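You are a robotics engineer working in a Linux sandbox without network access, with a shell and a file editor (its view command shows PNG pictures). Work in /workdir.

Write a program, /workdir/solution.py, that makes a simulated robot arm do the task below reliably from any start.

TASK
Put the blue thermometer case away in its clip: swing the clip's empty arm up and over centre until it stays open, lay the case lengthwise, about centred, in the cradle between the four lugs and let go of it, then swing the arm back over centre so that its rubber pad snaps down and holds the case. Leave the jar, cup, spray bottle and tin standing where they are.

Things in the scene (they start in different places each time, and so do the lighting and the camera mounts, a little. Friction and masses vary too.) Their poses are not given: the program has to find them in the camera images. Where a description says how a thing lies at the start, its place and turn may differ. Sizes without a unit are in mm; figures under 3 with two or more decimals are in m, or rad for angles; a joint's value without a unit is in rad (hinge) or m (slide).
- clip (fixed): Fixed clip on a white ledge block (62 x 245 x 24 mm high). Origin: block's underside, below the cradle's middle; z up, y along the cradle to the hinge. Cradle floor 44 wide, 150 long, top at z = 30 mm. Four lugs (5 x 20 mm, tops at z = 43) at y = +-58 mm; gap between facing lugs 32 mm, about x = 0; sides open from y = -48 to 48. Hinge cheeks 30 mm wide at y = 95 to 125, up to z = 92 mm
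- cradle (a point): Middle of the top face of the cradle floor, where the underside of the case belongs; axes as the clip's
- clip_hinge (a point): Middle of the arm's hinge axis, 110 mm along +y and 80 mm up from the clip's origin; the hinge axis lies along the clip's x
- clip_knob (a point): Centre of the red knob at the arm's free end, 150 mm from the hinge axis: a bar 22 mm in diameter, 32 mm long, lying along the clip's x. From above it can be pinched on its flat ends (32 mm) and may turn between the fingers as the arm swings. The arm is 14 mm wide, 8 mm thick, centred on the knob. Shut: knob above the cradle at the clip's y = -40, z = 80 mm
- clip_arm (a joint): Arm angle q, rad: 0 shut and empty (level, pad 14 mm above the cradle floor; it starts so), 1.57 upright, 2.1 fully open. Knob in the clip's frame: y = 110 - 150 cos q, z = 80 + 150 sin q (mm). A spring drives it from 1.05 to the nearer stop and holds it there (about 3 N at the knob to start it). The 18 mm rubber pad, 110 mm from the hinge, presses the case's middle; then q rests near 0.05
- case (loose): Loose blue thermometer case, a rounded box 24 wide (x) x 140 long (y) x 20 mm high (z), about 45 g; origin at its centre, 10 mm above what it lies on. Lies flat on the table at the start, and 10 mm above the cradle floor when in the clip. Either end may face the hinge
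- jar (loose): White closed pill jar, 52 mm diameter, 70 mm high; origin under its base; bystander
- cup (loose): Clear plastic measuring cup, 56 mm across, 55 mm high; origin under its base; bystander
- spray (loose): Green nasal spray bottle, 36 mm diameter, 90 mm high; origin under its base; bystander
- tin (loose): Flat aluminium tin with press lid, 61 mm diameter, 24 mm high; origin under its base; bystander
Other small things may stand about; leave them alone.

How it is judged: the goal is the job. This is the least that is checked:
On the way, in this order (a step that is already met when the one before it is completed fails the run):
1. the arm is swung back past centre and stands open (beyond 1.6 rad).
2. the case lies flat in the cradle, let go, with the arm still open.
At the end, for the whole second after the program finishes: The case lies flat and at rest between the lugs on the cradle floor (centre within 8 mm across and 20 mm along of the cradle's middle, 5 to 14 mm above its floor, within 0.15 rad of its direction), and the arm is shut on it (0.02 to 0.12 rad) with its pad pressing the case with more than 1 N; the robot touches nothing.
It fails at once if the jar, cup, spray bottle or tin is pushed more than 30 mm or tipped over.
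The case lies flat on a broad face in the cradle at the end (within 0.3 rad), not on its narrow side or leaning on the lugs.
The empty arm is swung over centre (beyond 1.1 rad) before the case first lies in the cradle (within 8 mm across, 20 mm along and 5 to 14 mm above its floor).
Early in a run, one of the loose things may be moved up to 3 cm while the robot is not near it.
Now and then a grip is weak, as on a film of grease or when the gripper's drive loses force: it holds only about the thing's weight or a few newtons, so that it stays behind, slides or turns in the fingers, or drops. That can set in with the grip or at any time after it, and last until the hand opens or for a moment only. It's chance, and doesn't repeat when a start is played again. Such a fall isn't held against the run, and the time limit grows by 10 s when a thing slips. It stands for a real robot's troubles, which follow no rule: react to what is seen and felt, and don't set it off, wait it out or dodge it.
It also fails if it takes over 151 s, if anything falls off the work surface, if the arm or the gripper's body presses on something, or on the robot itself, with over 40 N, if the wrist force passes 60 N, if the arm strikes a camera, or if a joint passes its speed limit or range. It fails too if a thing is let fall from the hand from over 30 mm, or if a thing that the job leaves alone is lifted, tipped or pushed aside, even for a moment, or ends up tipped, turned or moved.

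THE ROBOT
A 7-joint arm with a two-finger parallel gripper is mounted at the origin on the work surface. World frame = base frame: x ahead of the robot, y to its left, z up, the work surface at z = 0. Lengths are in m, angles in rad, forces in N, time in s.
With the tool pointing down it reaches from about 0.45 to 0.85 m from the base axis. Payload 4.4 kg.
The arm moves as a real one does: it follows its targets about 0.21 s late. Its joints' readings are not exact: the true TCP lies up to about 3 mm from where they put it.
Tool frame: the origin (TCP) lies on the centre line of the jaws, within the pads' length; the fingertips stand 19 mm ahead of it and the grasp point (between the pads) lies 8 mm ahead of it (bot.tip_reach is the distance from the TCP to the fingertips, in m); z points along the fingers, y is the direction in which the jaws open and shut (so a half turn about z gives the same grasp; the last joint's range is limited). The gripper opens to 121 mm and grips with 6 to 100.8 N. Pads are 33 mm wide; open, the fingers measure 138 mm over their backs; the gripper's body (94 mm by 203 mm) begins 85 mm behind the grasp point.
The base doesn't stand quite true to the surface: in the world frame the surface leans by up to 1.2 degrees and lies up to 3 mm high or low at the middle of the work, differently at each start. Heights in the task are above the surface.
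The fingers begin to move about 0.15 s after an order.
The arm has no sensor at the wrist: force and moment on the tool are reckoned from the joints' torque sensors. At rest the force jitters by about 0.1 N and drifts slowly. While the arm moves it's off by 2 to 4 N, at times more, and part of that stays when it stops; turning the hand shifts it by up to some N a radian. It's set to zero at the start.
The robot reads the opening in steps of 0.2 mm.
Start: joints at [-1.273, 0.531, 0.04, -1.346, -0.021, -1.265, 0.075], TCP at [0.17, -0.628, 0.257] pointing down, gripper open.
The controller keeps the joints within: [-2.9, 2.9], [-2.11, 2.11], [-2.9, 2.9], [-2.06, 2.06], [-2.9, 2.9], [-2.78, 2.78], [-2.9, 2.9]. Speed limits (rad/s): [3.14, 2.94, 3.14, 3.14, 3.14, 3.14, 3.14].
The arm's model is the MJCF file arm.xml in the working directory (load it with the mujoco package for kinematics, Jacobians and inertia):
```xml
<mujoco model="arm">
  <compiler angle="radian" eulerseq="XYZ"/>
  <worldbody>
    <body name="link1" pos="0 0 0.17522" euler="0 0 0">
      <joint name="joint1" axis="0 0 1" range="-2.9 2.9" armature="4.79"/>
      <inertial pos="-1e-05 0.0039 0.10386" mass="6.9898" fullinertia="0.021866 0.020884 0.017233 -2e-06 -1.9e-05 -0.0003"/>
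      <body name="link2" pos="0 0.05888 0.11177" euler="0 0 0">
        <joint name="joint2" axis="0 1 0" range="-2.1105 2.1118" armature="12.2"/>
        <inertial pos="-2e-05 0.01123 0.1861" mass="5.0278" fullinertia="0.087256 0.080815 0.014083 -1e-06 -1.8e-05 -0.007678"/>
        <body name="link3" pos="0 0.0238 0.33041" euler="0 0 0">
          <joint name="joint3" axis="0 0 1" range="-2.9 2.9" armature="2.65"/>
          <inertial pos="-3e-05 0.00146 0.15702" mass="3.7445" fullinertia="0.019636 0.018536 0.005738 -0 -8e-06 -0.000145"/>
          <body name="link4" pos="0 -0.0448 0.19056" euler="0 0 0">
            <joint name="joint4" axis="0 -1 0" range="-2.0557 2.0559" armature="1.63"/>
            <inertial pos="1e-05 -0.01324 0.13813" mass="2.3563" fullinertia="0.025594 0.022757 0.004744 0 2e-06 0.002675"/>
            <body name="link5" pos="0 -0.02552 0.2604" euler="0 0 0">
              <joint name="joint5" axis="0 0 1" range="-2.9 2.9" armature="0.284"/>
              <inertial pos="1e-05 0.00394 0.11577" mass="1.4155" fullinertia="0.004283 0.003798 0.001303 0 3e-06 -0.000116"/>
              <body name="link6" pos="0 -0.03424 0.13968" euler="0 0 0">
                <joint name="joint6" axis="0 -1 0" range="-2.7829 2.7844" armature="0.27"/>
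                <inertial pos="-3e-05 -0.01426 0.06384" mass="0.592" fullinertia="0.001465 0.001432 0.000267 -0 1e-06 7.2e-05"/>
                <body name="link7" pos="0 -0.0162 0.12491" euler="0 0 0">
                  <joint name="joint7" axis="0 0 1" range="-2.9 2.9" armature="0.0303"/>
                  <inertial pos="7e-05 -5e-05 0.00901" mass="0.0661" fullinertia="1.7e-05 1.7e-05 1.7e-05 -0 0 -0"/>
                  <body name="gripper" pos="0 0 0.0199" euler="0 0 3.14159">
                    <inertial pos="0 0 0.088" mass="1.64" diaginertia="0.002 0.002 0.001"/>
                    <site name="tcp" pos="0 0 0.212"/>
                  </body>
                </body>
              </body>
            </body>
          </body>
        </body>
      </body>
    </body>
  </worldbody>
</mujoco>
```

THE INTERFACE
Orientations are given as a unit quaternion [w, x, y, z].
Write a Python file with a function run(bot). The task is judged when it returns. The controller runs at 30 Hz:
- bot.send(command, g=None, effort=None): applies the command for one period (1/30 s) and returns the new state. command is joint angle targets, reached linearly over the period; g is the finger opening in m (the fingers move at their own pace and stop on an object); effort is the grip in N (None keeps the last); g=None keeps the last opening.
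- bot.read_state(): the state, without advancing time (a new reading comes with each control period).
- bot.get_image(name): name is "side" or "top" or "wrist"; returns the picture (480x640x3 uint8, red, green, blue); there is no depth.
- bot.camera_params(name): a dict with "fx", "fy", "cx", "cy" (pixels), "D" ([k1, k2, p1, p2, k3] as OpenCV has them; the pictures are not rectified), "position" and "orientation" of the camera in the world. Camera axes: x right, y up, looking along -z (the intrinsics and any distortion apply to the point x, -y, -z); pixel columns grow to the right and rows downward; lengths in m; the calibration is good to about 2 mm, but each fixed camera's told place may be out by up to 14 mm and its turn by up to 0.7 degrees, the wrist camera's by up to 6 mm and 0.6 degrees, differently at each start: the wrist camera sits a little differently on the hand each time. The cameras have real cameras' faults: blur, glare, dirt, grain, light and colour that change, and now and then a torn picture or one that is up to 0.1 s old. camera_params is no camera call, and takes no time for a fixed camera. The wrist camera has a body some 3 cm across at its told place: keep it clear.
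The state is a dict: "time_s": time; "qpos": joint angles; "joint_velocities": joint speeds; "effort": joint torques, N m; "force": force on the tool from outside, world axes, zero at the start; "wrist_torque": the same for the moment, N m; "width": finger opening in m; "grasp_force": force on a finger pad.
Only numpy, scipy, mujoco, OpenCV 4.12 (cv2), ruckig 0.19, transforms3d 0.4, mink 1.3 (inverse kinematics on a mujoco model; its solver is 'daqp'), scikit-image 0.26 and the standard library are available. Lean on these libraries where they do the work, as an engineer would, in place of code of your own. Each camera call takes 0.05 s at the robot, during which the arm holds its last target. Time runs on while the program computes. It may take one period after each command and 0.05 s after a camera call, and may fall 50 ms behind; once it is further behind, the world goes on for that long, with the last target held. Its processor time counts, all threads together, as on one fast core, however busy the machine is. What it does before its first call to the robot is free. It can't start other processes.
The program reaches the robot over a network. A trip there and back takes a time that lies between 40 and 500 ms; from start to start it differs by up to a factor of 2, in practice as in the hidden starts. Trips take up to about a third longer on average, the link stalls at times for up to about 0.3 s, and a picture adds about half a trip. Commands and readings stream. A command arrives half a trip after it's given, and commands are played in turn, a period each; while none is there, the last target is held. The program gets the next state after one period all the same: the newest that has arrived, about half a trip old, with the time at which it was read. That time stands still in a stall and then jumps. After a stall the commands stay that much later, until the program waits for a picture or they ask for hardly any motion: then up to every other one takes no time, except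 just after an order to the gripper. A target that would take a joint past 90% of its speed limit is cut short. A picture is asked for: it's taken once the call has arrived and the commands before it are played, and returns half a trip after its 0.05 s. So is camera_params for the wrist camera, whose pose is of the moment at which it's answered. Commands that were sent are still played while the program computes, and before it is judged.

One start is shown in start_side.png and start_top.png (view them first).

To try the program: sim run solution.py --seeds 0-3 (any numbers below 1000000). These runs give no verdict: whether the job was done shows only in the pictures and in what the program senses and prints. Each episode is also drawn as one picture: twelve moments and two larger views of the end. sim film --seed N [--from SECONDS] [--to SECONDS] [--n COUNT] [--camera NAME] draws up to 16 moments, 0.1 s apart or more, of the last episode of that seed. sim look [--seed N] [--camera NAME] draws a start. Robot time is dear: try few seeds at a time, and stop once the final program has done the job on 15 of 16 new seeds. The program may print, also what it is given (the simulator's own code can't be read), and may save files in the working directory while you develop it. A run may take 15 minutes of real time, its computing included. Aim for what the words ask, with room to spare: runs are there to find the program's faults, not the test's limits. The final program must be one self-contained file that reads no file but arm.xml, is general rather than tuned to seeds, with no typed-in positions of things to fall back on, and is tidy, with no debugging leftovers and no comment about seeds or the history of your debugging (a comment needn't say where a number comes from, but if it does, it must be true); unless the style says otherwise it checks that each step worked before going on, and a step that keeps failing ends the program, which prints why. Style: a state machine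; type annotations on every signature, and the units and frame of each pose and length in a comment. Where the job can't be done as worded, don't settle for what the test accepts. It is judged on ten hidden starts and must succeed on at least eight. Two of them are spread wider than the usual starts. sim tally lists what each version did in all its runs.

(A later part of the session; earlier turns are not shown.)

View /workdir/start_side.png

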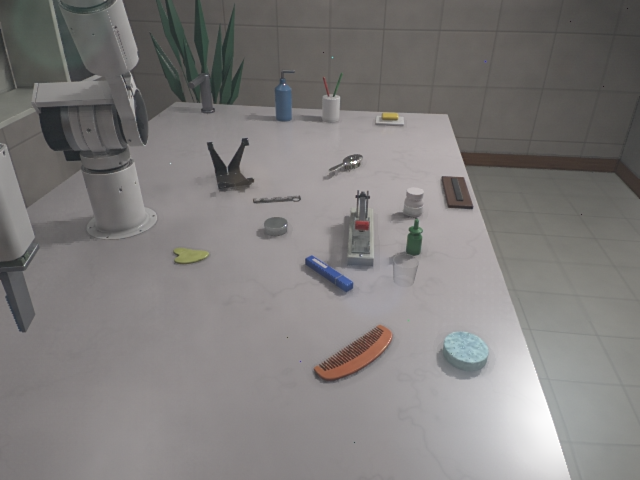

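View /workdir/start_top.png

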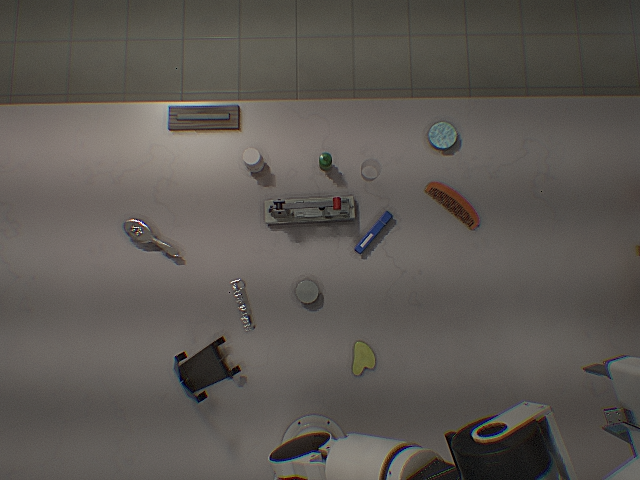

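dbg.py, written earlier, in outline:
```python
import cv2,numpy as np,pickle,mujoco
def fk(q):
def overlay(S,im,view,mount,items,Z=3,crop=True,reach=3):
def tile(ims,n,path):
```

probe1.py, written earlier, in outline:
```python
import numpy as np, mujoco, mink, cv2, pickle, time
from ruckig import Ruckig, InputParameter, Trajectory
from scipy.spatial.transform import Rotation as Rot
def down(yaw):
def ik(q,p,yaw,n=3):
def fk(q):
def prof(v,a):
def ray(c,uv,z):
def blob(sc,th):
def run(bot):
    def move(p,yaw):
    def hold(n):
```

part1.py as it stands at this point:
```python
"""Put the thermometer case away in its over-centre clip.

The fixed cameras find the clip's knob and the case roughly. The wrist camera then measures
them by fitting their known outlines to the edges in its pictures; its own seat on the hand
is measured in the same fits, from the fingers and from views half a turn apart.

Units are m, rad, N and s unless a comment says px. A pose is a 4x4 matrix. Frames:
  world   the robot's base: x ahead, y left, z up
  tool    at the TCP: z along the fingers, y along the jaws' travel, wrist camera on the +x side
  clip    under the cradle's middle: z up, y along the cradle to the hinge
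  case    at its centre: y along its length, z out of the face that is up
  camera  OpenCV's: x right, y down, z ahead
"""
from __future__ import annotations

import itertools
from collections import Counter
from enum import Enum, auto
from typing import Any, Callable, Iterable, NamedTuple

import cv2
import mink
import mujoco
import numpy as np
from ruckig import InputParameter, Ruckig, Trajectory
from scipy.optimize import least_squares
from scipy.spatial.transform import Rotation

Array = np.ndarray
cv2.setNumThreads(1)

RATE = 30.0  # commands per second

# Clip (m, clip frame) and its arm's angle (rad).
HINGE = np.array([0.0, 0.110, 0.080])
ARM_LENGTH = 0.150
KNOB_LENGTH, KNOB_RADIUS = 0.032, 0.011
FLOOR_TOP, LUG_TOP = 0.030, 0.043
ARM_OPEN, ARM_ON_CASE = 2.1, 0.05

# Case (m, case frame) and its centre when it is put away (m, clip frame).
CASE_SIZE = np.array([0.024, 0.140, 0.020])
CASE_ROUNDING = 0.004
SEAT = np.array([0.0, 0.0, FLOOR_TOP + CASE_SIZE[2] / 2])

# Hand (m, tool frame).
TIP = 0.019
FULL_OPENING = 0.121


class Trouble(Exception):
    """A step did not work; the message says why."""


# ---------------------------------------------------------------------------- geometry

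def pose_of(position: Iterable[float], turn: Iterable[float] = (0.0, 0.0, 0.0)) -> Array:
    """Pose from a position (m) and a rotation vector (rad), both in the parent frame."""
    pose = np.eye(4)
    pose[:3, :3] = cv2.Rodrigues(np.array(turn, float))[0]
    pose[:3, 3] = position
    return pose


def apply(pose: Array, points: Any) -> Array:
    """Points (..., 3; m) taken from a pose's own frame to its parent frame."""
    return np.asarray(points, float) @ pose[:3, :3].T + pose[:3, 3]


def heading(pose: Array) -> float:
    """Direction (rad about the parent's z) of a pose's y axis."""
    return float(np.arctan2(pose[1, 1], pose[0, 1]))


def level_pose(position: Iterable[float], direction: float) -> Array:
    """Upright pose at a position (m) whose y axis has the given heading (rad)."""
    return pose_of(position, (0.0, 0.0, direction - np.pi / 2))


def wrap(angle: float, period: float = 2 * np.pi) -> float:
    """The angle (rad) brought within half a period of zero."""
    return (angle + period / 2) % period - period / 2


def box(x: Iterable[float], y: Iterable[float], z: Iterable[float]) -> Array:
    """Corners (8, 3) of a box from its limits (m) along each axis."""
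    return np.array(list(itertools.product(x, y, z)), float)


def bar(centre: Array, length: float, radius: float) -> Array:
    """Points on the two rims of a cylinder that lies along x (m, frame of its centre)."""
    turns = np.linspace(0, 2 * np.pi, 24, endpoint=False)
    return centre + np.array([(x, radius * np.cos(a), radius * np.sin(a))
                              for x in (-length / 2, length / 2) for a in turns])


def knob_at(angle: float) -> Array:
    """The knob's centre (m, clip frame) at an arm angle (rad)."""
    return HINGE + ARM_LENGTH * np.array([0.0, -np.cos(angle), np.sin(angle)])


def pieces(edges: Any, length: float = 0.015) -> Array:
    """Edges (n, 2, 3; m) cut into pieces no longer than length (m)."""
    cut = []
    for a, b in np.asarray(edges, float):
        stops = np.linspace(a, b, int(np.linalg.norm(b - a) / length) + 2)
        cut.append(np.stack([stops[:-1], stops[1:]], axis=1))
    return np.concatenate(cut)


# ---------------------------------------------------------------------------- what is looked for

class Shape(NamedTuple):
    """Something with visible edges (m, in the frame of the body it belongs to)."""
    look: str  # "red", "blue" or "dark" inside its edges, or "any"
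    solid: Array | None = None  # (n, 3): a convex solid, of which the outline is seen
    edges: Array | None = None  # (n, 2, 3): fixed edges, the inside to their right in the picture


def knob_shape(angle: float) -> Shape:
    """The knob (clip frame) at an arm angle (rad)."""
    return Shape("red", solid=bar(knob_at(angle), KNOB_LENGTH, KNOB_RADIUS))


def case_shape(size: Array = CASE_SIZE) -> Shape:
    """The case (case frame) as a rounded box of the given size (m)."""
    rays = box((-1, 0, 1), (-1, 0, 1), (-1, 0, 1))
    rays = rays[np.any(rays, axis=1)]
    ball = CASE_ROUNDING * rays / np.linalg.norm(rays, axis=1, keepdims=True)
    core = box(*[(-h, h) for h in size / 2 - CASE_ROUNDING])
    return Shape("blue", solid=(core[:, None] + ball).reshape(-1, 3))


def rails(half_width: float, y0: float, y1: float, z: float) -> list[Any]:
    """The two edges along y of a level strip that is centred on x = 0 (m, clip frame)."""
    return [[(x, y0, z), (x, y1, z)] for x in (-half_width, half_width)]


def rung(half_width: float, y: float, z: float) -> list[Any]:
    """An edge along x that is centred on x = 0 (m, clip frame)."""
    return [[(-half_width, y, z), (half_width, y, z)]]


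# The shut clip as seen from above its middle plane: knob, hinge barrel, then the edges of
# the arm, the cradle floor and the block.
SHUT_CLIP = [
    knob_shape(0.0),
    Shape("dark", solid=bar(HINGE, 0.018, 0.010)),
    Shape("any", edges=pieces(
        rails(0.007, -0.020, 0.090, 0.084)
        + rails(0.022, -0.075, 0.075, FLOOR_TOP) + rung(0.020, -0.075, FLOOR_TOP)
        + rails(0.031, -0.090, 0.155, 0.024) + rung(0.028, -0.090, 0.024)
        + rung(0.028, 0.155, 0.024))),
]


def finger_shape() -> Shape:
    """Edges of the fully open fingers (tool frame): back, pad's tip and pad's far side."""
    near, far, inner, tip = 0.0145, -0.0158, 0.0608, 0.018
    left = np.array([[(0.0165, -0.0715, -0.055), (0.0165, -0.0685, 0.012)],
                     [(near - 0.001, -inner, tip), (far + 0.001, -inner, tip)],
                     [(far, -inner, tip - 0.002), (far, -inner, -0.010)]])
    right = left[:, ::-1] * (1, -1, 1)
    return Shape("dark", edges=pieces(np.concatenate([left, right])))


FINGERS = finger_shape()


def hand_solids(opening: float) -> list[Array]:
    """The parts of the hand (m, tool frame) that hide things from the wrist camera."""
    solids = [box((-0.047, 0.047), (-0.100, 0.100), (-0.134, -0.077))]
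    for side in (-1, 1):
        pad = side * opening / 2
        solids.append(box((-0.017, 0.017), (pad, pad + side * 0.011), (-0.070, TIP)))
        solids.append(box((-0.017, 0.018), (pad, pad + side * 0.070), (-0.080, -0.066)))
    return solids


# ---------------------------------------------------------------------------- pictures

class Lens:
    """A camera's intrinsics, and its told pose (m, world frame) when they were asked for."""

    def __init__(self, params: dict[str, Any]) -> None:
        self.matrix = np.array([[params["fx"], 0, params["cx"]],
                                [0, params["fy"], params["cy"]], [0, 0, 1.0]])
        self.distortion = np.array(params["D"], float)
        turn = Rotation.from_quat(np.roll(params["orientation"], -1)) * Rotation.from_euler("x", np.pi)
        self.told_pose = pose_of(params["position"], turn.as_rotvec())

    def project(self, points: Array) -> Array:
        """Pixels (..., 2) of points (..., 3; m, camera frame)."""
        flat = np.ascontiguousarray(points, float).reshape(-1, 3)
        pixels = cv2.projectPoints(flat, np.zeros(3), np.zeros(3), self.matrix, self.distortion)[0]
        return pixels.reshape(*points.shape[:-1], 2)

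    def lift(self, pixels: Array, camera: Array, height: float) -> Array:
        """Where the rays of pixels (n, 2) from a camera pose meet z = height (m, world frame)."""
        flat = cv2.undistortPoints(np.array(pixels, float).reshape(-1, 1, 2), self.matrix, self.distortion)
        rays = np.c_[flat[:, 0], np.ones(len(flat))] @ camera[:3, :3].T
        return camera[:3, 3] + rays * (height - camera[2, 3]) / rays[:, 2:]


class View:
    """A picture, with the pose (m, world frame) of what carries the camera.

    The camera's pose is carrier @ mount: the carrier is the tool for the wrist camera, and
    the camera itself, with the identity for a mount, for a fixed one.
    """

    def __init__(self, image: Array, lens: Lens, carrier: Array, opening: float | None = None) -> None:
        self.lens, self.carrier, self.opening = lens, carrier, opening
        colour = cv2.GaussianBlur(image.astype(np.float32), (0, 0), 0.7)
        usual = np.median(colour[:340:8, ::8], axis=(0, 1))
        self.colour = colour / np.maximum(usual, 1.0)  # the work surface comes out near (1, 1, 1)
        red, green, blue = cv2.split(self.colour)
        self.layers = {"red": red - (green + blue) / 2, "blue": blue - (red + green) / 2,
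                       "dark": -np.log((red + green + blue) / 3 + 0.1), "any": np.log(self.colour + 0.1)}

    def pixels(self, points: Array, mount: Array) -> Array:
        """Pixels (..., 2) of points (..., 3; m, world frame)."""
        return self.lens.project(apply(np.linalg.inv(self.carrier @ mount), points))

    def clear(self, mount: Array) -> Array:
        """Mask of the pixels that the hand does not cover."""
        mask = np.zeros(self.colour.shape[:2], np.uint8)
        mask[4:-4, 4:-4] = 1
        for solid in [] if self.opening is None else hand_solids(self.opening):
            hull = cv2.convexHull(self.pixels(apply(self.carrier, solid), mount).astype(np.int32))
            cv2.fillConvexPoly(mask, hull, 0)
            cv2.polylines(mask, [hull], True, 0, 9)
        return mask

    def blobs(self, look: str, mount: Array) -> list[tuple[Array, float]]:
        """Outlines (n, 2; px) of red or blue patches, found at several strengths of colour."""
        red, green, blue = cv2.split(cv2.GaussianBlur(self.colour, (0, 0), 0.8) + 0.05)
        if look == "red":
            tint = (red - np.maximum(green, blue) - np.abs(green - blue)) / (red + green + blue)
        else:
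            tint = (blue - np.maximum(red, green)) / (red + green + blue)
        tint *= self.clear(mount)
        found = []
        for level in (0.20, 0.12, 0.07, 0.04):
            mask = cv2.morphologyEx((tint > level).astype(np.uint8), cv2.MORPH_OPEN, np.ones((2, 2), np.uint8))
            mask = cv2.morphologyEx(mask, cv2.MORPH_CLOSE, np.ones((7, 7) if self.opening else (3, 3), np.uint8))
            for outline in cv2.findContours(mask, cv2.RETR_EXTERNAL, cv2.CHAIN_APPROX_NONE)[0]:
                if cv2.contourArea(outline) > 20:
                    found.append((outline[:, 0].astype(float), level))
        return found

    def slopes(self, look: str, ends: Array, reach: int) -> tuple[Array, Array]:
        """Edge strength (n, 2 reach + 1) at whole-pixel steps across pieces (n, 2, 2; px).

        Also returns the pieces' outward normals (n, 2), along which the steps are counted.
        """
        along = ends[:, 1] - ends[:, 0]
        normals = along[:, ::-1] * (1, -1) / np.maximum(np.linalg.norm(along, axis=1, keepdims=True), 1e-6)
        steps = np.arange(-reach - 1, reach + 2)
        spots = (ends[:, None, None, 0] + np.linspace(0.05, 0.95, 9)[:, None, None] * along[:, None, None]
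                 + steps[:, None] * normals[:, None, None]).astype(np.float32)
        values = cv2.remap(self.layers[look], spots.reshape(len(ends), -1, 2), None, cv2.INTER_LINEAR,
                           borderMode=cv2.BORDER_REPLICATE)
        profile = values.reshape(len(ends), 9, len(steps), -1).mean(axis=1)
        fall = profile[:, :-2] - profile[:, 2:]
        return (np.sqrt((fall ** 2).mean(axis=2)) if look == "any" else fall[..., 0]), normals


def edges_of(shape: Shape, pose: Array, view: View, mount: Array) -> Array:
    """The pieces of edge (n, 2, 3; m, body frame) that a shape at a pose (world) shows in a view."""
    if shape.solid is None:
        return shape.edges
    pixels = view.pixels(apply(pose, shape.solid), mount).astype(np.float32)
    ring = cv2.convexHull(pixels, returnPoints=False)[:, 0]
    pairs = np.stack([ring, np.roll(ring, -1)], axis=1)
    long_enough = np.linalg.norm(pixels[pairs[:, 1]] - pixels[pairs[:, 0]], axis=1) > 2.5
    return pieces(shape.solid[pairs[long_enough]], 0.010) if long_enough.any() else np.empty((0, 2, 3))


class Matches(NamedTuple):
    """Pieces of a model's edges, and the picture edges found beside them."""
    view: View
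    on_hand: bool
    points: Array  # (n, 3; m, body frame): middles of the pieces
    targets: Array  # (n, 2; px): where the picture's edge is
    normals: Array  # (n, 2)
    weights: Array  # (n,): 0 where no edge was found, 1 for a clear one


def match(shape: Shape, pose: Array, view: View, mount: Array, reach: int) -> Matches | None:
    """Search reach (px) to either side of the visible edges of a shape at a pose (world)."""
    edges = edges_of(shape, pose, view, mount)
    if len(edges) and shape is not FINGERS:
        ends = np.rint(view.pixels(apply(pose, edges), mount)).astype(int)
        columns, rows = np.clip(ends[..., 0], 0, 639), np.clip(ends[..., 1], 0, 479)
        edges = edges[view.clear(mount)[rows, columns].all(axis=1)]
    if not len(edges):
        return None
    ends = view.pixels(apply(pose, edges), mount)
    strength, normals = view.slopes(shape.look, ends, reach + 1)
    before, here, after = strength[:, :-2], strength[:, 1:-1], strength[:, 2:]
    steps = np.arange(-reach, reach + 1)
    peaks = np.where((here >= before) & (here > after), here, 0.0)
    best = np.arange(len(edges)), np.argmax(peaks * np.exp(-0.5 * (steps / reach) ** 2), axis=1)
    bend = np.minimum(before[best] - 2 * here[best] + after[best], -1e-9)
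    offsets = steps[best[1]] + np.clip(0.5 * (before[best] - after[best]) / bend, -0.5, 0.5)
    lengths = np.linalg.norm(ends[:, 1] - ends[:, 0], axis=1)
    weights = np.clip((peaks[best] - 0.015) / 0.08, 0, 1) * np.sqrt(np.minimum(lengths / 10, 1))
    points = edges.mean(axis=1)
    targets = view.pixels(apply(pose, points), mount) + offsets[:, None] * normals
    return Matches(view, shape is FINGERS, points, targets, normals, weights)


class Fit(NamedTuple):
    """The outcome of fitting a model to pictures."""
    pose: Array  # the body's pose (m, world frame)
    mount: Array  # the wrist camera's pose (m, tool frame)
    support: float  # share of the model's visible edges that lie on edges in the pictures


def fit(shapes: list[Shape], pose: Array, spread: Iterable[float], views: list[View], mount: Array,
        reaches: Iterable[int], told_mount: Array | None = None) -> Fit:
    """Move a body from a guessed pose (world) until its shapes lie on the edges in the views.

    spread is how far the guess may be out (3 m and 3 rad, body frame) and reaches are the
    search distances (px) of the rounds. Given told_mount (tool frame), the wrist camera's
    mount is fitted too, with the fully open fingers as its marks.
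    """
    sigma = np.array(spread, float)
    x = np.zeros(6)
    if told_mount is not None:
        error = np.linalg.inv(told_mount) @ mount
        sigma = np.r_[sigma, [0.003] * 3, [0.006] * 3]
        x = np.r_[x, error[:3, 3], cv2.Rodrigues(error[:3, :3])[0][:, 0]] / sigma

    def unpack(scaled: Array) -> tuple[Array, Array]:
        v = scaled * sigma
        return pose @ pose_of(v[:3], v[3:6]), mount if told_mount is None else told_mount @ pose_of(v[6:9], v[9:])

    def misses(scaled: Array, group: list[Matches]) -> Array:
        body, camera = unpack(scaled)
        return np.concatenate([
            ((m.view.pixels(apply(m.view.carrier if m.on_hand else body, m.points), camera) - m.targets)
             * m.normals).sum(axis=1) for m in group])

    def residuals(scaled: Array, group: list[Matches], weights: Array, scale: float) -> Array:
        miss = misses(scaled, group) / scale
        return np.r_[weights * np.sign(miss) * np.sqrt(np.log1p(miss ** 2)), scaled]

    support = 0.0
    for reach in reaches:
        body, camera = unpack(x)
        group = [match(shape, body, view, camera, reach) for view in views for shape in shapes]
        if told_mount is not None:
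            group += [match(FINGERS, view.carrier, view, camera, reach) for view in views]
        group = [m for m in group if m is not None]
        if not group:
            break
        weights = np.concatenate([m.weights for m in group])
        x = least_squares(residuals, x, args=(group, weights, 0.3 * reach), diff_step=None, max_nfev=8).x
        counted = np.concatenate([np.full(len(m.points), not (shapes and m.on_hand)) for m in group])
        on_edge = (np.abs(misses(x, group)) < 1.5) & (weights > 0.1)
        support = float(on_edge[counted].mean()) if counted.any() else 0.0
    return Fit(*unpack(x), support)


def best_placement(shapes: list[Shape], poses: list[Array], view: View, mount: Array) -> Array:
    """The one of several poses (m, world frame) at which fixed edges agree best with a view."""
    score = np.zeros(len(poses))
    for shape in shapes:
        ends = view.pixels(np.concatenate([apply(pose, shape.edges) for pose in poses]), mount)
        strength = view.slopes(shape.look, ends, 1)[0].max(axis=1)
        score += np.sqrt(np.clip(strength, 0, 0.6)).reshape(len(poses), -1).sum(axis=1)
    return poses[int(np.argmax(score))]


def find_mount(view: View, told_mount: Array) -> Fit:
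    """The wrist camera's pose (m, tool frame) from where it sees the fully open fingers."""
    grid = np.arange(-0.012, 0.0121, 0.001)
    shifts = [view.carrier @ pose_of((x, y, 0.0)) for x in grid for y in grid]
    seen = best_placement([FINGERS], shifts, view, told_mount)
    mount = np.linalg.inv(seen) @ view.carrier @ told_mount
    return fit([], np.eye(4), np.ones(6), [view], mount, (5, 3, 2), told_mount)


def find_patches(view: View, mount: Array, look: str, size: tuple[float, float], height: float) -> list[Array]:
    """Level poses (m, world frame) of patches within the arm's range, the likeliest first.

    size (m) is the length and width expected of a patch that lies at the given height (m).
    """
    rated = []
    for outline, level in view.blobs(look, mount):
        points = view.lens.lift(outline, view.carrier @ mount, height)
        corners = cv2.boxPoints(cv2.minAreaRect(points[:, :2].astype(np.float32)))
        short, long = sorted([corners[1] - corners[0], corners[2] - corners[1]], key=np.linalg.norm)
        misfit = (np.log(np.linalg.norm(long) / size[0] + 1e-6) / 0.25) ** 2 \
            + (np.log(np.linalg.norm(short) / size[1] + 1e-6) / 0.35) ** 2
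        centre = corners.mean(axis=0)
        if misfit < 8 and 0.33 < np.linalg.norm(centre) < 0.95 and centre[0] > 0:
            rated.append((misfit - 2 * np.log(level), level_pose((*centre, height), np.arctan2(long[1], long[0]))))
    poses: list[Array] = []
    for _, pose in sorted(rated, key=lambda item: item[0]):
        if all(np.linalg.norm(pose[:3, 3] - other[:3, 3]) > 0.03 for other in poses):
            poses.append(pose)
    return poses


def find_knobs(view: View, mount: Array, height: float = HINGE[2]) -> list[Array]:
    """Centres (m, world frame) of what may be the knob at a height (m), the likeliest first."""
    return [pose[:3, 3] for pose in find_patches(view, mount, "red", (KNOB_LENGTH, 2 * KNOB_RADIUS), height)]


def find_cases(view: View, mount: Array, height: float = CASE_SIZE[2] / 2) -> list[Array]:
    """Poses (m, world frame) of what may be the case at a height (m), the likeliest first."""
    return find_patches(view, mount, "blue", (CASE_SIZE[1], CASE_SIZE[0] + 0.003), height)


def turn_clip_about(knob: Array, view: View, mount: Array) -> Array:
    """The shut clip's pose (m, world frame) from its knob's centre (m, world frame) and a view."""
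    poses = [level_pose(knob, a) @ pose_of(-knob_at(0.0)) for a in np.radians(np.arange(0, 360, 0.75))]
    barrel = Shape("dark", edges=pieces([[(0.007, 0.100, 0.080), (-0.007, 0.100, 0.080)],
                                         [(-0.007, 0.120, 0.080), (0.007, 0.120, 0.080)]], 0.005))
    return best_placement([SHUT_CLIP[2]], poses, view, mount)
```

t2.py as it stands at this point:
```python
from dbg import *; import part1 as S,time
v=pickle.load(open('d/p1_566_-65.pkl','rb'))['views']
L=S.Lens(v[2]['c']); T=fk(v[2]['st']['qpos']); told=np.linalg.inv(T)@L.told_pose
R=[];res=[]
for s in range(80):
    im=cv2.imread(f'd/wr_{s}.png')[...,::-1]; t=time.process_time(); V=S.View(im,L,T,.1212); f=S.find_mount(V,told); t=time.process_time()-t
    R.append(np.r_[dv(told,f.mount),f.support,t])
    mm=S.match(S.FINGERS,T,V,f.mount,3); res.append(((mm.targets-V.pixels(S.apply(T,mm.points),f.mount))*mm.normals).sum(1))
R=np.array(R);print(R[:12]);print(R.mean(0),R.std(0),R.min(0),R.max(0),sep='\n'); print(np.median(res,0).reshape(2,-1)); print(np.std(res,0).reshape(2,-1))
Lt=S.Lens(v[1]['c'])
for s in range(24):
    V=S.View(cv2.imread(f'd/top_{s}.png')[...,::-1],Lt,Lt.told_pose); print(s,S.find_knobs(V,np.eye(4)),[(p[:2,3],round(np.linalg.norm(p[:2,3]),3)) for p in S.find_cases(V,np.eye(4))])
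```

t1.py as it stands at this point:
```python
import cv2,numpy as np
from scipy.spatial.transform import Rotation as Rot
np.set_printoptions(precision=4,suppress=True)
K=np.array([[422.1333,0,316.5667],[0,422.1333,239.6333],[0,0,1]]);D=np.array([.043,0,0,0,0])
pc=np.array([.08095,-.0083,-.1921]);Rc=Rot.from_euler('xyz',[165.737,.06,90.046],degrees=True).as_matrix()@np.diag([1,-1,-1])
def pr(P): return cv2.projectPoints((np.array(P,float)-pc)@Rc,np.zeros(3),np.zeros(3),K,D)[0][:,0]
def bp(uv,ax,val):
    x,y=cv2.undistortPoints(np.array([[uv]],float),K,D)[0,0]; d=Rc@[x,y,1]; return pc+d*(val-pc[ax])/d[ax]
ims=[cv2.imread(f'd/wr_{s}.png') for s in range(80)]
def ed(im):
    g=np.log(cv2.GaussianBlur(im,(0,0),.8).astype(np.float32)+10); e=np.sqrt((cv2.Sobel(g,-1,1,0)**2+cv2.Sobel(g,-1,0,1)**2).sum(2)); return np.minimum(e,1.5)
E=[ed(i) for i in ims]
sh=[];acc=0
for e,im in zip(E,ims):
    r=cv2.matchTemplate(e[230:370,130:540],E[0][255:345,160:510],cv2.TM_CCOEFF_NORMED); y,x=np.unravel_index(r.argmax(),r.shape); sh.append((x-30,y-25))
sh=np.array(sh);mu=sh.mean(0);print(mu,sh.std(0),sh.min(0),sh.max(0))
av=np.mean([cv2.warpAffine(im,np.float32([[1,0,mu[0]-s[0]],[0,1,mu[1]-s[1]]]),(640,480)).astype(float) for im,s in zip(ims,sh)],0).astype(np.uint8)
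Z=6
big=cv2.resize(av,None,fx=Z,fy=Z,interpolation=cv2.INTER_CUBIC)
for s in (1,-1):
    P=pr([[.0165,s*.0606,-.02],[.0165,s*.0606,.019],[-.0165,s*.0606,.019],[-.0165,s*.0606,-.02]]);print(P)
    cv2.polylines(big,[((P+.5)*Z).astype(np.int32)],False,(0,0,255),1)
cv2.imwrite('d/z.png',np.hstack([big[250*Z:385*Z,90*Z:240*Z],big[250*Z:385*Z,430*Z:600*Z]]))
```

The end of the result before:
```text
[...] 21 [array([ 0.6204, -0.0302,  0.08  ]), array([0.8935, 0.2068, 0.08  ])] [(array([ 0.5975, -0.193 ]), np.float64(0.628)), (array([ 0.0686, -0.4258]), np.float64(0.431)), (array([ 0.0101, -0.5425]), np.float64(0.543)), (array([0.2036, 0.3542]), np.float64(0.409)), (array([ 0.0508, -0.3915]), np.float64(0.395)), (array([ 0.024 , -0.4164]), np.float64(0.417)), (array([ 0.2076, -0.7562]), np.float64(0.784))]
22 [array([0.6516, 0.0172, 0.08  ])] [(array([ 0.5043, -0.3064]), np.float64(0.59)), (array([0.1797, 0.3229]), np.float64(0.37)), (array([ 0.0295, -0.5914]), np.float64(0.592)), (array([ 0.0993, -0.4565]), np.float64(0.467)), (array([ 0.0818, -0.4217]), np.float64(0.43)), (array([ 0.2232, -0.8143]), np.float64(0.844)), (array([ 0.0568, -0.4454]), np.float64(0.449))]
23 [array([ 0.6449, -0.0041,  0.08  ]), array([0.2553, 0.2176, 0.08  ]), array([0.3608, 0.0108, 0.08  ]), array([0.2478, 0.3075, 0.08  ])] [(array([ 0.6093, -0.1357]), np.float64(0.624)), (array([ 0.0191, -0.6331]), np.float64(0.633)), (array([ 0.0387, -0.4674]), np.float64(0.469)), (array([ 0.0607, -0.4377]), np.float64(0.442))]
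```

```bash
cd /workdir; python - <<'E'
s=open('part1.py').read()
s=s.replace("x = least_squares(residuals, x, args=(group, weights, 0.3 * reach), diff_step=None, max_nfev=8).x","x = x + least_squares(residuals, np.zeros_like(x), args=(x, group, weights, 0.3 * reach), max_nfev=8).x")
s=s.replace("""    def residuals(scaled: Array, group: list[Matches], weights: Array, scale: float) -> Array:
        miss = misses(scaled, group) / scale
        return np.r_[weights * np.sign(miss) * np.sqrt(np.log1p(miss ** 2)), scaled]""","""    def residuals(step: Array, start: Array, group: list[Matches], weights: Array, scale: float) -> Array:
        miss = misses(start + step, group) / scale
        return np.r_[weights * np.sign(miss) * np.sqrt(np.log1p(miss ** 2)), start + step]""")
s=s.replace("cv2.GaussianBlur(self.colour, (0, 0), 0.8) + 0.05","cv2.GaussianBlur(self.colour, (0, 0), 1.3) + 0.05")
s=s.replace("np.ones((2, 2), np.uint8))","np.ones((3, 3), np.uint8))")
open('part1.py','w').write(s)
E
cat > t3.py <<'E'
from dbg import *; import part1 as S,time
from scipy.optimize import least_squares
v=pickle.load(open('d/p1_566_-65.pkl','rb'))['views']
L=S.Lens(v[2]['c']); T=fk(v[2]['st']['qpos']); told=np.linalg.inv(T)@L.told_pose
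Vs=[S.View(cv2.imread(f'd/wr_{s}.png')[...,::-1],L,T,.1212) for s in range(80)]
def mk(p):
    far,far2,inner,tip,b0,b1=p
    left=np.array([[(0.0165,-b0,-0.055),(0.0165,-b1,0.012)],[(0.0135,-inner,tip),(-0.0148,-inner,tip)],[(far,-inner,0.016),(far2,-inner,-0.010)]])
    return S.Shape('dark',edges=S.pieces(np.concatenate([left,left[:,::-1]*(1,-1,1)])))
p=np.array([-.0158,-.0158,.0608,.018,.0715,.0685])
for it in range(4):
    S.FINGERS=mk(p); fs=[S.find_mount(V,told) for V in Vs]; R=np.array([np.r_[dv(told,f.mount),f.support] for f in fs]); print(p,R.mean(0),R.std(0),R.min(0),R.max(0),sep='\n')
    ms=[S.match(S.FINGERS,T,V,f.mount,3) for V,f in zip(Vs,fs)]; mu=R.mean(0)[:6].copy(); mu[0]=0;mu[4:]=0
    cor=np.linalg.inv(S.pose_of(mu[:3]/1000,np.radians(mu[3:])))
    def r(q):
        P=mk([q[0],q[1],q[2],.018,q[3],q[4]]).edges.mean(1)
        return np.concatenate([((V.pixels(S.apply(T,P),f.mount@cor)-m.targets)*m.normals).sum(1)*m.weights for V,f,m in zip(Vs,fs,ms)])
    q=least_squares(r,p[[0,1,2,4,5]],loss='cauchy',f_scale=.5,x_scale=1e-3).x; p[[0,1,2,4,5]]=q
print(np.argsort(R[:,6])[:5],np.sort(R[:,6])[:5])
Lt=S.Lens(v[1]['c'])
for s in range(24):
    V=S.View(cv2.imread(f'd/top_{s}.png')[...,::-1],Lt,Lt.told_pose); print(s,[k[:2] for k in S.find_knobs(V,np.eye(4))],[p[:2,3] for p in S.find_cases(V,np.eye(4))])
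E
python t3.py
cat > t4.py <<'E'
from probe1 import *
np.set_printoptions(precision=4,suppress=True,linewidth=150)
for c3 in (0.02,0.002):
  post.set_cost(np.array([0,0,c3,0,0,0,0])) 
  for z in (0.02,0.08):
    q=np.array([0,0.531,0.04,-1.346,-0.021,-1.265,1.5])
    for r in np.arange(.6,.419,-.001):
        q=ik(q,np.array([r,0,z]),-np.pi/2)
        if round(r*1000)%10==0 and r<.5: T=fk(q); print(c3,z,round(r,3),q,(T[:3,3]-[r,0,z])*1000,np.degrees(T[:2,2]))
log=pickle.load(open('d/p1_566_-65.pkl','rb'))['log']
for q,s in log[60:100]: print(round(s['time_s'],3),q[0].round(4),s['qpos'][0].round(4),s['force'])
E
python t4.py
```

```text
[-0.0158 -0.0158  0.0608  0.018   0.0715  0.0685]
[ 0.5651  0.7149  0.0828  0.3095 -0.0576 -0.0822  0.9778]
[1.9069 2.7478 2.5804 0.1438 0.1556 0.1808 0.0789]
[-3.5606 -9.9913 -5.3271 -0.0562 -0.4787 -0.4204  0.5   ]
[4.6683 5.7212 5.1634 0.5954 0.2701 0.3051 1.    ]
[-0.0164 -0.0163  0.0609  0.018   0.0717  0.0677]
[ 0.5095  0.0899  0.0121  0.0276 -0.0488 -0.1016  0.9778]
[1.948  2.7021 2.5815 0.1584 0.1581 0.1831 0.0817]
[-3.6727 -9.4579 -5.4238 -0.3451 -0.476  -0.4576  0.4444]
[4.6106 5.0291 5.0392 0.3766 0.2787 0.2852 1.    ]
[-0.0164 -0.0163  0.0609  0.018   0.0718  0.0677]
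[ 0.498   0.0072  0.0207  0.0041 -0.0461 -0.1021  0.9778]
[1.9513 2.6994 2.5816 0.1589 0.158  0.1832 0.0817]
[-3.6839 -9.4429 -5.4175 -0.3692 -0.4736 -0.4582  0.4444]
[4.6055 4.9472 5.0418 0.3511 0.2815 0.2857 1.    ]
[-0.0164 -0.0163  0.0609  0.018   0.0718  0.0677]
[ 0.4967 -0.0005  0.0205  0.0019 -0.0458 -0.1022  0.9771]
[1.9518 2.6995 2.5817 0.159  0.1579 0.1832 0.0864]
[-3.6847 -9.4487 -5.4181 -0.3721 -0.4731 -0.4587  0.3889]
[4.6058 4.9432 5.0411 0.3487 0.2809 0.2853 1.    ]
[62 46 54 18  6] [0.3889 0.7222 0.7222 0.7778 0.8333]
0 [array([ 0.5676, -0.0658])] [array([ 0.5288, -0.2969]), array([ 0.0208, -0.3937]), array([0.1881, 0.3425]), array([ 0.0613, -0.3907]), array([ 0.027 , -0.5564])]
1 [array([0.6382, 0.0999])] [array([ 0.4804, -0.3326]), array([ 0.4658, -0.304 ]), array([ 0.0059, -0.5975]), array([ 0.0104, -0.4463])]
2 [array([ 0.62  , -0.0051])] [array([ 0.4645, -0.1624]), array([0.1738, 0.307 ]), array([ 0.0324, -0.6195]), array([0.5844, 0.4197]), array([ 0.4453, -0.139 ]), array([ 0.0627, -0.4414])]
3 [array([0.209 , 0.2932]), array([ 0.648 , -0.0942]), array([ 0.0918, -0.4644]), array([ 0.1079, -0.3629])] [array([ 0.4464, -0.3484]), array([0.1944, 0.3349]), array([ 0.0073, -0.5205]), array([ 0.4341, -0.3199])]
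4 [array([0.5088, 0.1172]), array([ 0.0516, -0.3917]), array([ 0.0471, -0.3331]), array([ 0.0671, -0.7402])] [array([ 0.5464, -0.1404]), array([0.151 , 0.3385]), array([ 0.0187, -0.4212])]
5 [array([ 0.5715, -0.0237]), array([0.8649, 0.2504])] [array([ 0.51  , -0.3628]), array([ 0.0361, -0.5428]), array([0.1782, 0.3386]), array([ 0.0162, -0.5119])]
6 [array([0.5351, 0.005 ])] [array([ 0.5196, -0.2476]), array([0.1641, 0.3594]), array([ 0.0178, -0.3829]), array([ 0.4944, -0.265 ]), array([ 0.0036, -0.4269]), array([ 0.002 , -0.5801])]
7 [array([0.489 , 0.0775])] [array([ 0.4745, -0.2946]), array([0.1705, 0.3275]), array([ 0.4846, -0.3232]), array([ 0.0311, -0.5882])]
8 [array([0.4588, 0.0199])] [array([ 0.4953, -0.3455]), array([0.1894, 0.3386]), array([ 0.0253, -0.5969]), array([ 0.0167, -0.4838])]
9 [array([ 0.6572, -0.102 ]), array([0.8412, 0.2735]), array([0.886 , 0.2822]), array([0.8624, 0.1857]), array([ 0.0442, -0.5158]), array([0.8874, 0.3345])] [array([ 0.4986, -0.1935]), array([0.1782, 0.3314]), array([ 0.0238, -0.3999]), array([0.5551, 0.4153])]
10 [array([ 0.528, -0.08 ])] [array([ 0.4661, -0.395 ]), array([ 0.0263, -0.614 ]), array([0.1714, 0.2932])]
11 [array([ 0.6252, -0.0287])] [array([ 0.4797, -0.2783]), array([0.2036, 0.3127])]
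12 [array([0.4521, 0.1097]), array([ 0.105 , -0.7514])] [array([ 0.543 , -0.2139]), array([ 0.0362, -0.6388]), array([ 0.5684, -0.2323]), array([ 0.1139, -0.588 ]), array([ 0.0705, -0.4884])]
13 [array([ 0.6097, -0.0722]), array([0.8684, 0.2757]), array([ 0.6926, -0.3626]), array([ 0.6534, -0.4106]), array([ 0.0809, -0.5313])] [array([ 0.4824, -0.1633]), array([0.5609, 0.4065]), array([0.1763, 0.3097]), array([ 0.0173, -0.5941]), array([ 0.0585, -0.4142]), array([ 0.0334, -0.4403])]
14 [array([0.6476, 0.0742]), array([ 0.0313, -0.3471])] [array([ 0.6227, -0.2001]), array([ 0.0359, -0.4573]), array([ 0.0113, -0.4903]), array([ 0.0056, -0.646 ])]
15 [array([0.489 , 0.0039])] [array([ 0.4588, -0.2399]), array([ 0.01 , -0.554]), array([ 0.4695, -0.269 ]), array([ 0.0272, -0.41  ]), array([ 0.0467, -0.3746])]
16 [array([0.4623, 0.0897]), array([0.8357, 0.192 ]), array([ 0.0669, -0.7814])] [array([ 0.5756, -0.2735]), array([ 0.0057, -0.5301]), array([0.1458, 0.3126]), array([ 0.0222, -0.6559]), array([ 0.0402, -0.4891])]
17 [array([0.5251, 0.0055])] [array([ 0.4354, -0.1337]), array([ 0.0251, -0.5719]), array([ 0.0166, -0.4087]), array([0.1928, 0.3445]), array([ 0.4156, -0.1105]), array([ 0.0236, -0.7878]), array([0.5627, 0.4208])]
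18 [array([ 0.6394, -0.0078])] [array([ 0.5672, -0.1462]), array([0.1993, 0.3387]), array([ 0.0358, -0.5887]), array([ 0.0192, -0.4102]), array([ 0.0012, -0.575 ])]
19 [array([0.5338, 0.1052]), array([ 0.1001, -0.7236]), array([ 0.068 , -0.7185])] [array([ 0.3818, -0.2949]), array([ 0.0291, -0.4664]), array([ 0.027 , -0.5627]), array([ 0.0493, -0.3998]), array([ 0.0972, -0.5132])]
20 [array([0.5624, 0.0482]), array([ 0.0979, -0.3423])] [array([ 0.407 , -0.3034]), array([ 0.0562, -0.4833]), array([ 0.0421, -0.6082]), array([0.1801, 0.3459])]
21 [array([ 0.6227, -0.0271]), array([ 0.0598, -0.387 ])] [array([ 0.6   , -0.1912]), array([0.2117, 0.3523]), array([ 0.0531, -0.3896]), array([ 0.0132, -0.5413]), array([ 0.035 , -0.7607]), array([ 0.0268, -0.4148])]
22 [array([0.6543, 0.0198])] [array([ 0.5072, -0.3038]), array([0.1815, 0.325 ]), array([ 0.0305, -0.5901]), array([ 0.0976, -0.4458]), array([ 0.2234, -0.8105]), array([ 0.059 , -0.4438])]
23 [array([ 0.6477, -0.001 ]), array([0.2608, 0.2234]), array([ 0.0326, -0.5325])] [array([0.1601, 0.3166]), array([ 0.0204, -0.6308]), array([ 0.5939, -0.1118]), array([ 0.0417, -0.4661])]
0.02 0.02 0.5 [ 0.0762  0.5931 -0.     -2.0036  0.     -0.5448  1.647 ] [ 0. -0. -0.] [0. 0.]
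0.02 0.02 0.49 [ 0.0778  0.5822 -0.     -2.03    0.     -0.5294  1.6486] [ 0. -0. -0.] [-0.  0.]
0.02 0.02 0.48 [ 0.0804  0.5717 -0.0013 -2.0557  0.0014 -0.5142  1.6488] [0.0045 0.     0.0008] [-0.0004  0.0001]
0.02 0.02 0.47 [ 0.1429  0.5797 -0.0843 -2.0557  0.0949 -0.5101  1.5602] [ 0.2917 -0.      0.0463] [-0.0238  0.0066]
0.02 0.02 0.46 [ 0.2043  0.5907 -0.1669 -2.0557  0.1912 -0.5102  1.4686] [0.5771 0.     0.0754] [-0.0459  0.0127]
0.02 0.02 0.45 [ 0.2647  0.6051 -0.25   -2.0557  0.2906 -0.5148  1.3737] [0.8746 0.     0.0913] [-0.0679  0.0182]
0.02 0.02 0.44 [ 0.3244  0.6232 -0.3343 -2.0557  0.3933 -0.5247  1.2752] [1.2021 0.     0.0986] [-0.0913  0.0231]
0.02 0.02 0.43 [ 0.3837  0.646  -0.4211 -2.0557  0.4995 -0.541   1.173 ] [1.5847 0.     0.1046] [-0.1182  0.0271]
0.02 0.02 0.42 [ 0.4429  0.6748 -0.5118 -2.0557  0.6093 -0.5652  1.067 ] [2.0606 0.     0.12  ] [-0.1519  0.0301]
0.02 0.08 0.5 [ 0.0762  0.4904 -0.     -1.966   0.     -0.6853  1.647 ] [0. 0. 0.] [0. 0.]
0.02 0.08 0.49 [ 0.0778  0.4772 -0.     -1.9918  0.     -0.6726  1.6486] [0. 0. 0.] [0. 0.]
0.02 0.08 0.48 [ 0.0794  0.4641 -0.     -2.0175  0.     -0.66    1.6502] [0. 0. 0.] [0. 0.]
0.02 0.08 0.47 [ 0.0811  0.451  -0.     -2.0429  0.     -0.6477  1.6519] [0. 0. 0.] [0. 0.]
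0.02 0.08 0.46 [ 0.1185  0.4477 -0.0467 -2.0557  0.0341 -0.6392  1.6198] [ 0.1885 -0.      0.059 ] [-0.0156  0.0036]
0.02 0.08 0.45 [ 0.1919  0.4568 -0.1412 -2.0557  0.105  -0.6365  1.5512] [0.568  0.     0.1666] [-0.0462  0.0108]
0.02 0.08 0.44 [ 0.2649  0.4693 -0.2358 -2.0557  0.1793 -0.6368  1.4797] [0.9519 0.     0.26  ] [-0.0762  0.0178]
0.02 0.08 0.43 [ 0.3371  0.4858 -0.331  -2.0557  0.2575 -0.6406  1.4045] [1.3508 0.     0.3424] [-0.1063  0.0243]
0.02 0.08 0.42 [ 0.4084  0.5068 -0.4273 -2.0557  0.3405 -0.6487  1.3247] [1.7788 0.     0.4189] [-0.1378  0.0302]
0.002 0.02 0.5 [ 0.0763  0.5932 -0.     -2.0036  0.     -0.5448  1.647 ] [0. 0. 0.] [0. 0.]
0.002 0.02 0.49 [ 0.0778  0.5822 -0.     -2.03    0.     -0.5294  1.6485] [0. 0. 0.] [0. 0.]
0.002 0.02 0.48 [ 0.0804  0.5717 -0.0014 -2.0557  0.0015 -0.5142  1.6488] [ 0. -0.  0.] [-0.  0.]
0.002 0.02 0.47 [ 0.1459  0.5803 -0.0882 -2.0557  0.0992 -0.5095  1.5562] [0.003  0.     0.0005] [-0.0002  0.0001]
0.002 0.02 0.46 [ 0.21    0.5921 -0.1745 -2.0557  0.2    -0.5094  1.4604] [0.006  0.     0.0008] [-0.0005  0.0001]
0.002 0.02 0.45 [ 0.2731  0.6075 -0.2613 -2.0557  0.3044 -0.5144  1.3607] [0.0092 0.     0.0009] [-0.0007  0.0002]
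0.002 0.02 0.44 [ 0.3357  0.6273 -0.3501 -2.0557  0.4131 -0.5253  1.2566] [0.0127 0.     0.001 ] [-0.001   0.0002]
0.002 0.02 0.43 [ 0.3984  0.6526 -0.4426 -2.0557  0.5268 -0.5437  1.1471] [0.0169 0.     0.0011] [-0.0013  0.0003]
0.002 0.02 0.42 [ 0.4619  0.6856 -0.5415 -2.0557  0.647  -0.5721  1.0311] [0.0224 0.     0.0013] [-0.0016  0.0003]
0.002 0.08 0.5 [ 0.0763  0.4904 -0.     -1.966   0.     -0.6853  1.647 ] [ 0. -0.  0.] [0. 0.]
0.002 0.08 0.49 [ 0.0778  0.4772 -0.     -1.9918  0.     -0.6726  1.6486] [ 0. -0.  0.] [0. 0.]
0.002 0.08 0.48 [ 0.0794  0.4641 -0.     -2.0175  0.     -0.66    1.6502] [ 0. -0.  0.] [0. 0.]
0.002 0.08 0.47 [ 0.0811  0.451  -0.     -2.0429  0.     -0.6477  1.6519] [ 0. -0.  0.] [0. 0.]
0.002 0.08 0.46 [ 0.1209  0.4481 -0.0498 -2.0557  0.0362 -0.6386  1.6177] [0.002  0.     0.0006] [-0.0002  0.    ]
0.002 0.08 0.45 [ 0.1991  0.4582 -0.1503 -2.0557  0.1119 -0.6351  1.5447] [0.006  0.     0.0018] [-0.0005  0.0001]
0.002 0.08 0.44 [ 0.2766  0.4723 -0.2509 -2.0557  0.1915 -0.6352  1.4682] [ 0.0101 -0.      0.0027] [-0.0008  0.0002]
0.002 0.08 0.43 [ 0.3533  0.4909 -0.3523 -2.0557  0.2761 -0.6393  1.387 ] [ 0.0144 -0.      0.0036] [-0.0011  0.0003]
0.002 0.08 0.42 [ 0.4291  0.5149 -0.4555 -2.0557  0.3668 -0.6486  1.2998] [ 0.0191 -0.      0.0044] [-0.0015  0.0003]
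3.317 -0.4497 -0.708 [-1.0243  0.2567  0.6267]
3.35 -0.4497 -0.6885 [-0.6231 -1.4018 -0.3794]
3.383 -0.4497 -0.6691 [0.5791 0.502  0.0788]
3.442 -0.4497 -0.6353 [-0.6234 -0.3069  1.0469]
3.475 -0.4497 -0.6163 [-0.2351 -0.3873 -0.8129]
3.508 -0.4497 -0.5978 [ 0.5139  0.7551 -1.3488]
3.517 -0.4497 -0.5932 [-0.5007  0.2474 -1.1861]
3.525 -0.4497 -0.5887 [ 0.2123  1.048  -0.8988]
3.558 -0.4497 -0.5712 [ 0.8294 -1.1019 -1.1254]
3.592 -0.4497 -0.5545 [ 1.0679  1.2166 -1.5748]
3.625 -0.4497 -0.5388 [ 0.6331 -0.3812 -1.0446]
3.708 -0.4497 -0.5053 [ 1.3127  0.2096 -0.6482]
3.742 -0.4497 -0.4942 [-0.6225  1.5236 -0.982 ]
3.742 -0.4497 -0.4942 [-0.6225  1.5236 -0.982 ]
3.767 -0.4497 -0.4869 [ 0.9568 -0.8284 -0.1086]
5.175 -0.4497 -0.4497 [-0.5514 -0.1983 -1.0881]
5.208 -0.4493 -0.4497 [-0.5383 -0.2014 -1.0718]
5.242 -0.4484 -0.4497 [-0.5268 -0.1874 -1.0558]
5.275 -0.4466 -0.4497 [-0.5284 -0.1831 -1.0639]
5.308 -0.4436 -0.4497 [-0.1917 -0.1002 -1.2938]
5.333 -0.4391 -0.4497 [-0.4441  0.0243 -1.5054]
5.342 -0.4332 -0.4497 [-0.4323  0.0666 -1.3813]
5.375 -0.4256 -0.4497 [-0.4287  0.1111 -1.3249]
5.408 -0.4165 -0.4497 [-0.4071  0.0938 -1.3293]
5.442 -0.4059 -0.4497 [-0.4597  0.021  -1.3166]
5.492 -0.3936 -0.4497 [-0.3505 -0.0048 -1.3079]
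5.525 -0.3797 -0.4497 [-0.3788 -0.0539 -1.3727]
5.558 -0.3641 -0.4497 [-0.37    0.0018 -1.3505]
5.6 -0.3471 -0.4497 [-0.4448 -0.0262 -1.3827]
5.633 -0.3289 -0.4497 [-0.4273  0.0312 -1.347 ]
5.667 -0.3098 -0.4497 [-0.3972 -0.0059 -1.3189]
5.717 -0.2902 -0.4497 [-0.389   0.0047 -1.4185]
5.75 -0.2704 -0.4497 [-0.3963 -0.0937 -1.3213]
5.783 -0.2504 -0.4496 [-0.5188 -0.0107 -1.4337]
5.792 -0.2304 -0.4495 [-0.4161  0.0228 -1.5522]
5.817 -0.2102 -0.4493 [-0.9212  0.2434 -1.5646]
5.85 -0.1901 -0.4487 [-0.3735  0.3975 -1.6502]
5.883 -0.1698 -0.4476 [ 0.6261 -0.6835 -1.0428]
5.933 -0.1495 -0.4451 [ 0.4026 -1.5594 -1.3809]
5.967 -0.1292 -0.4427 [ 0.0702 -1.8346 -0.3528]
```

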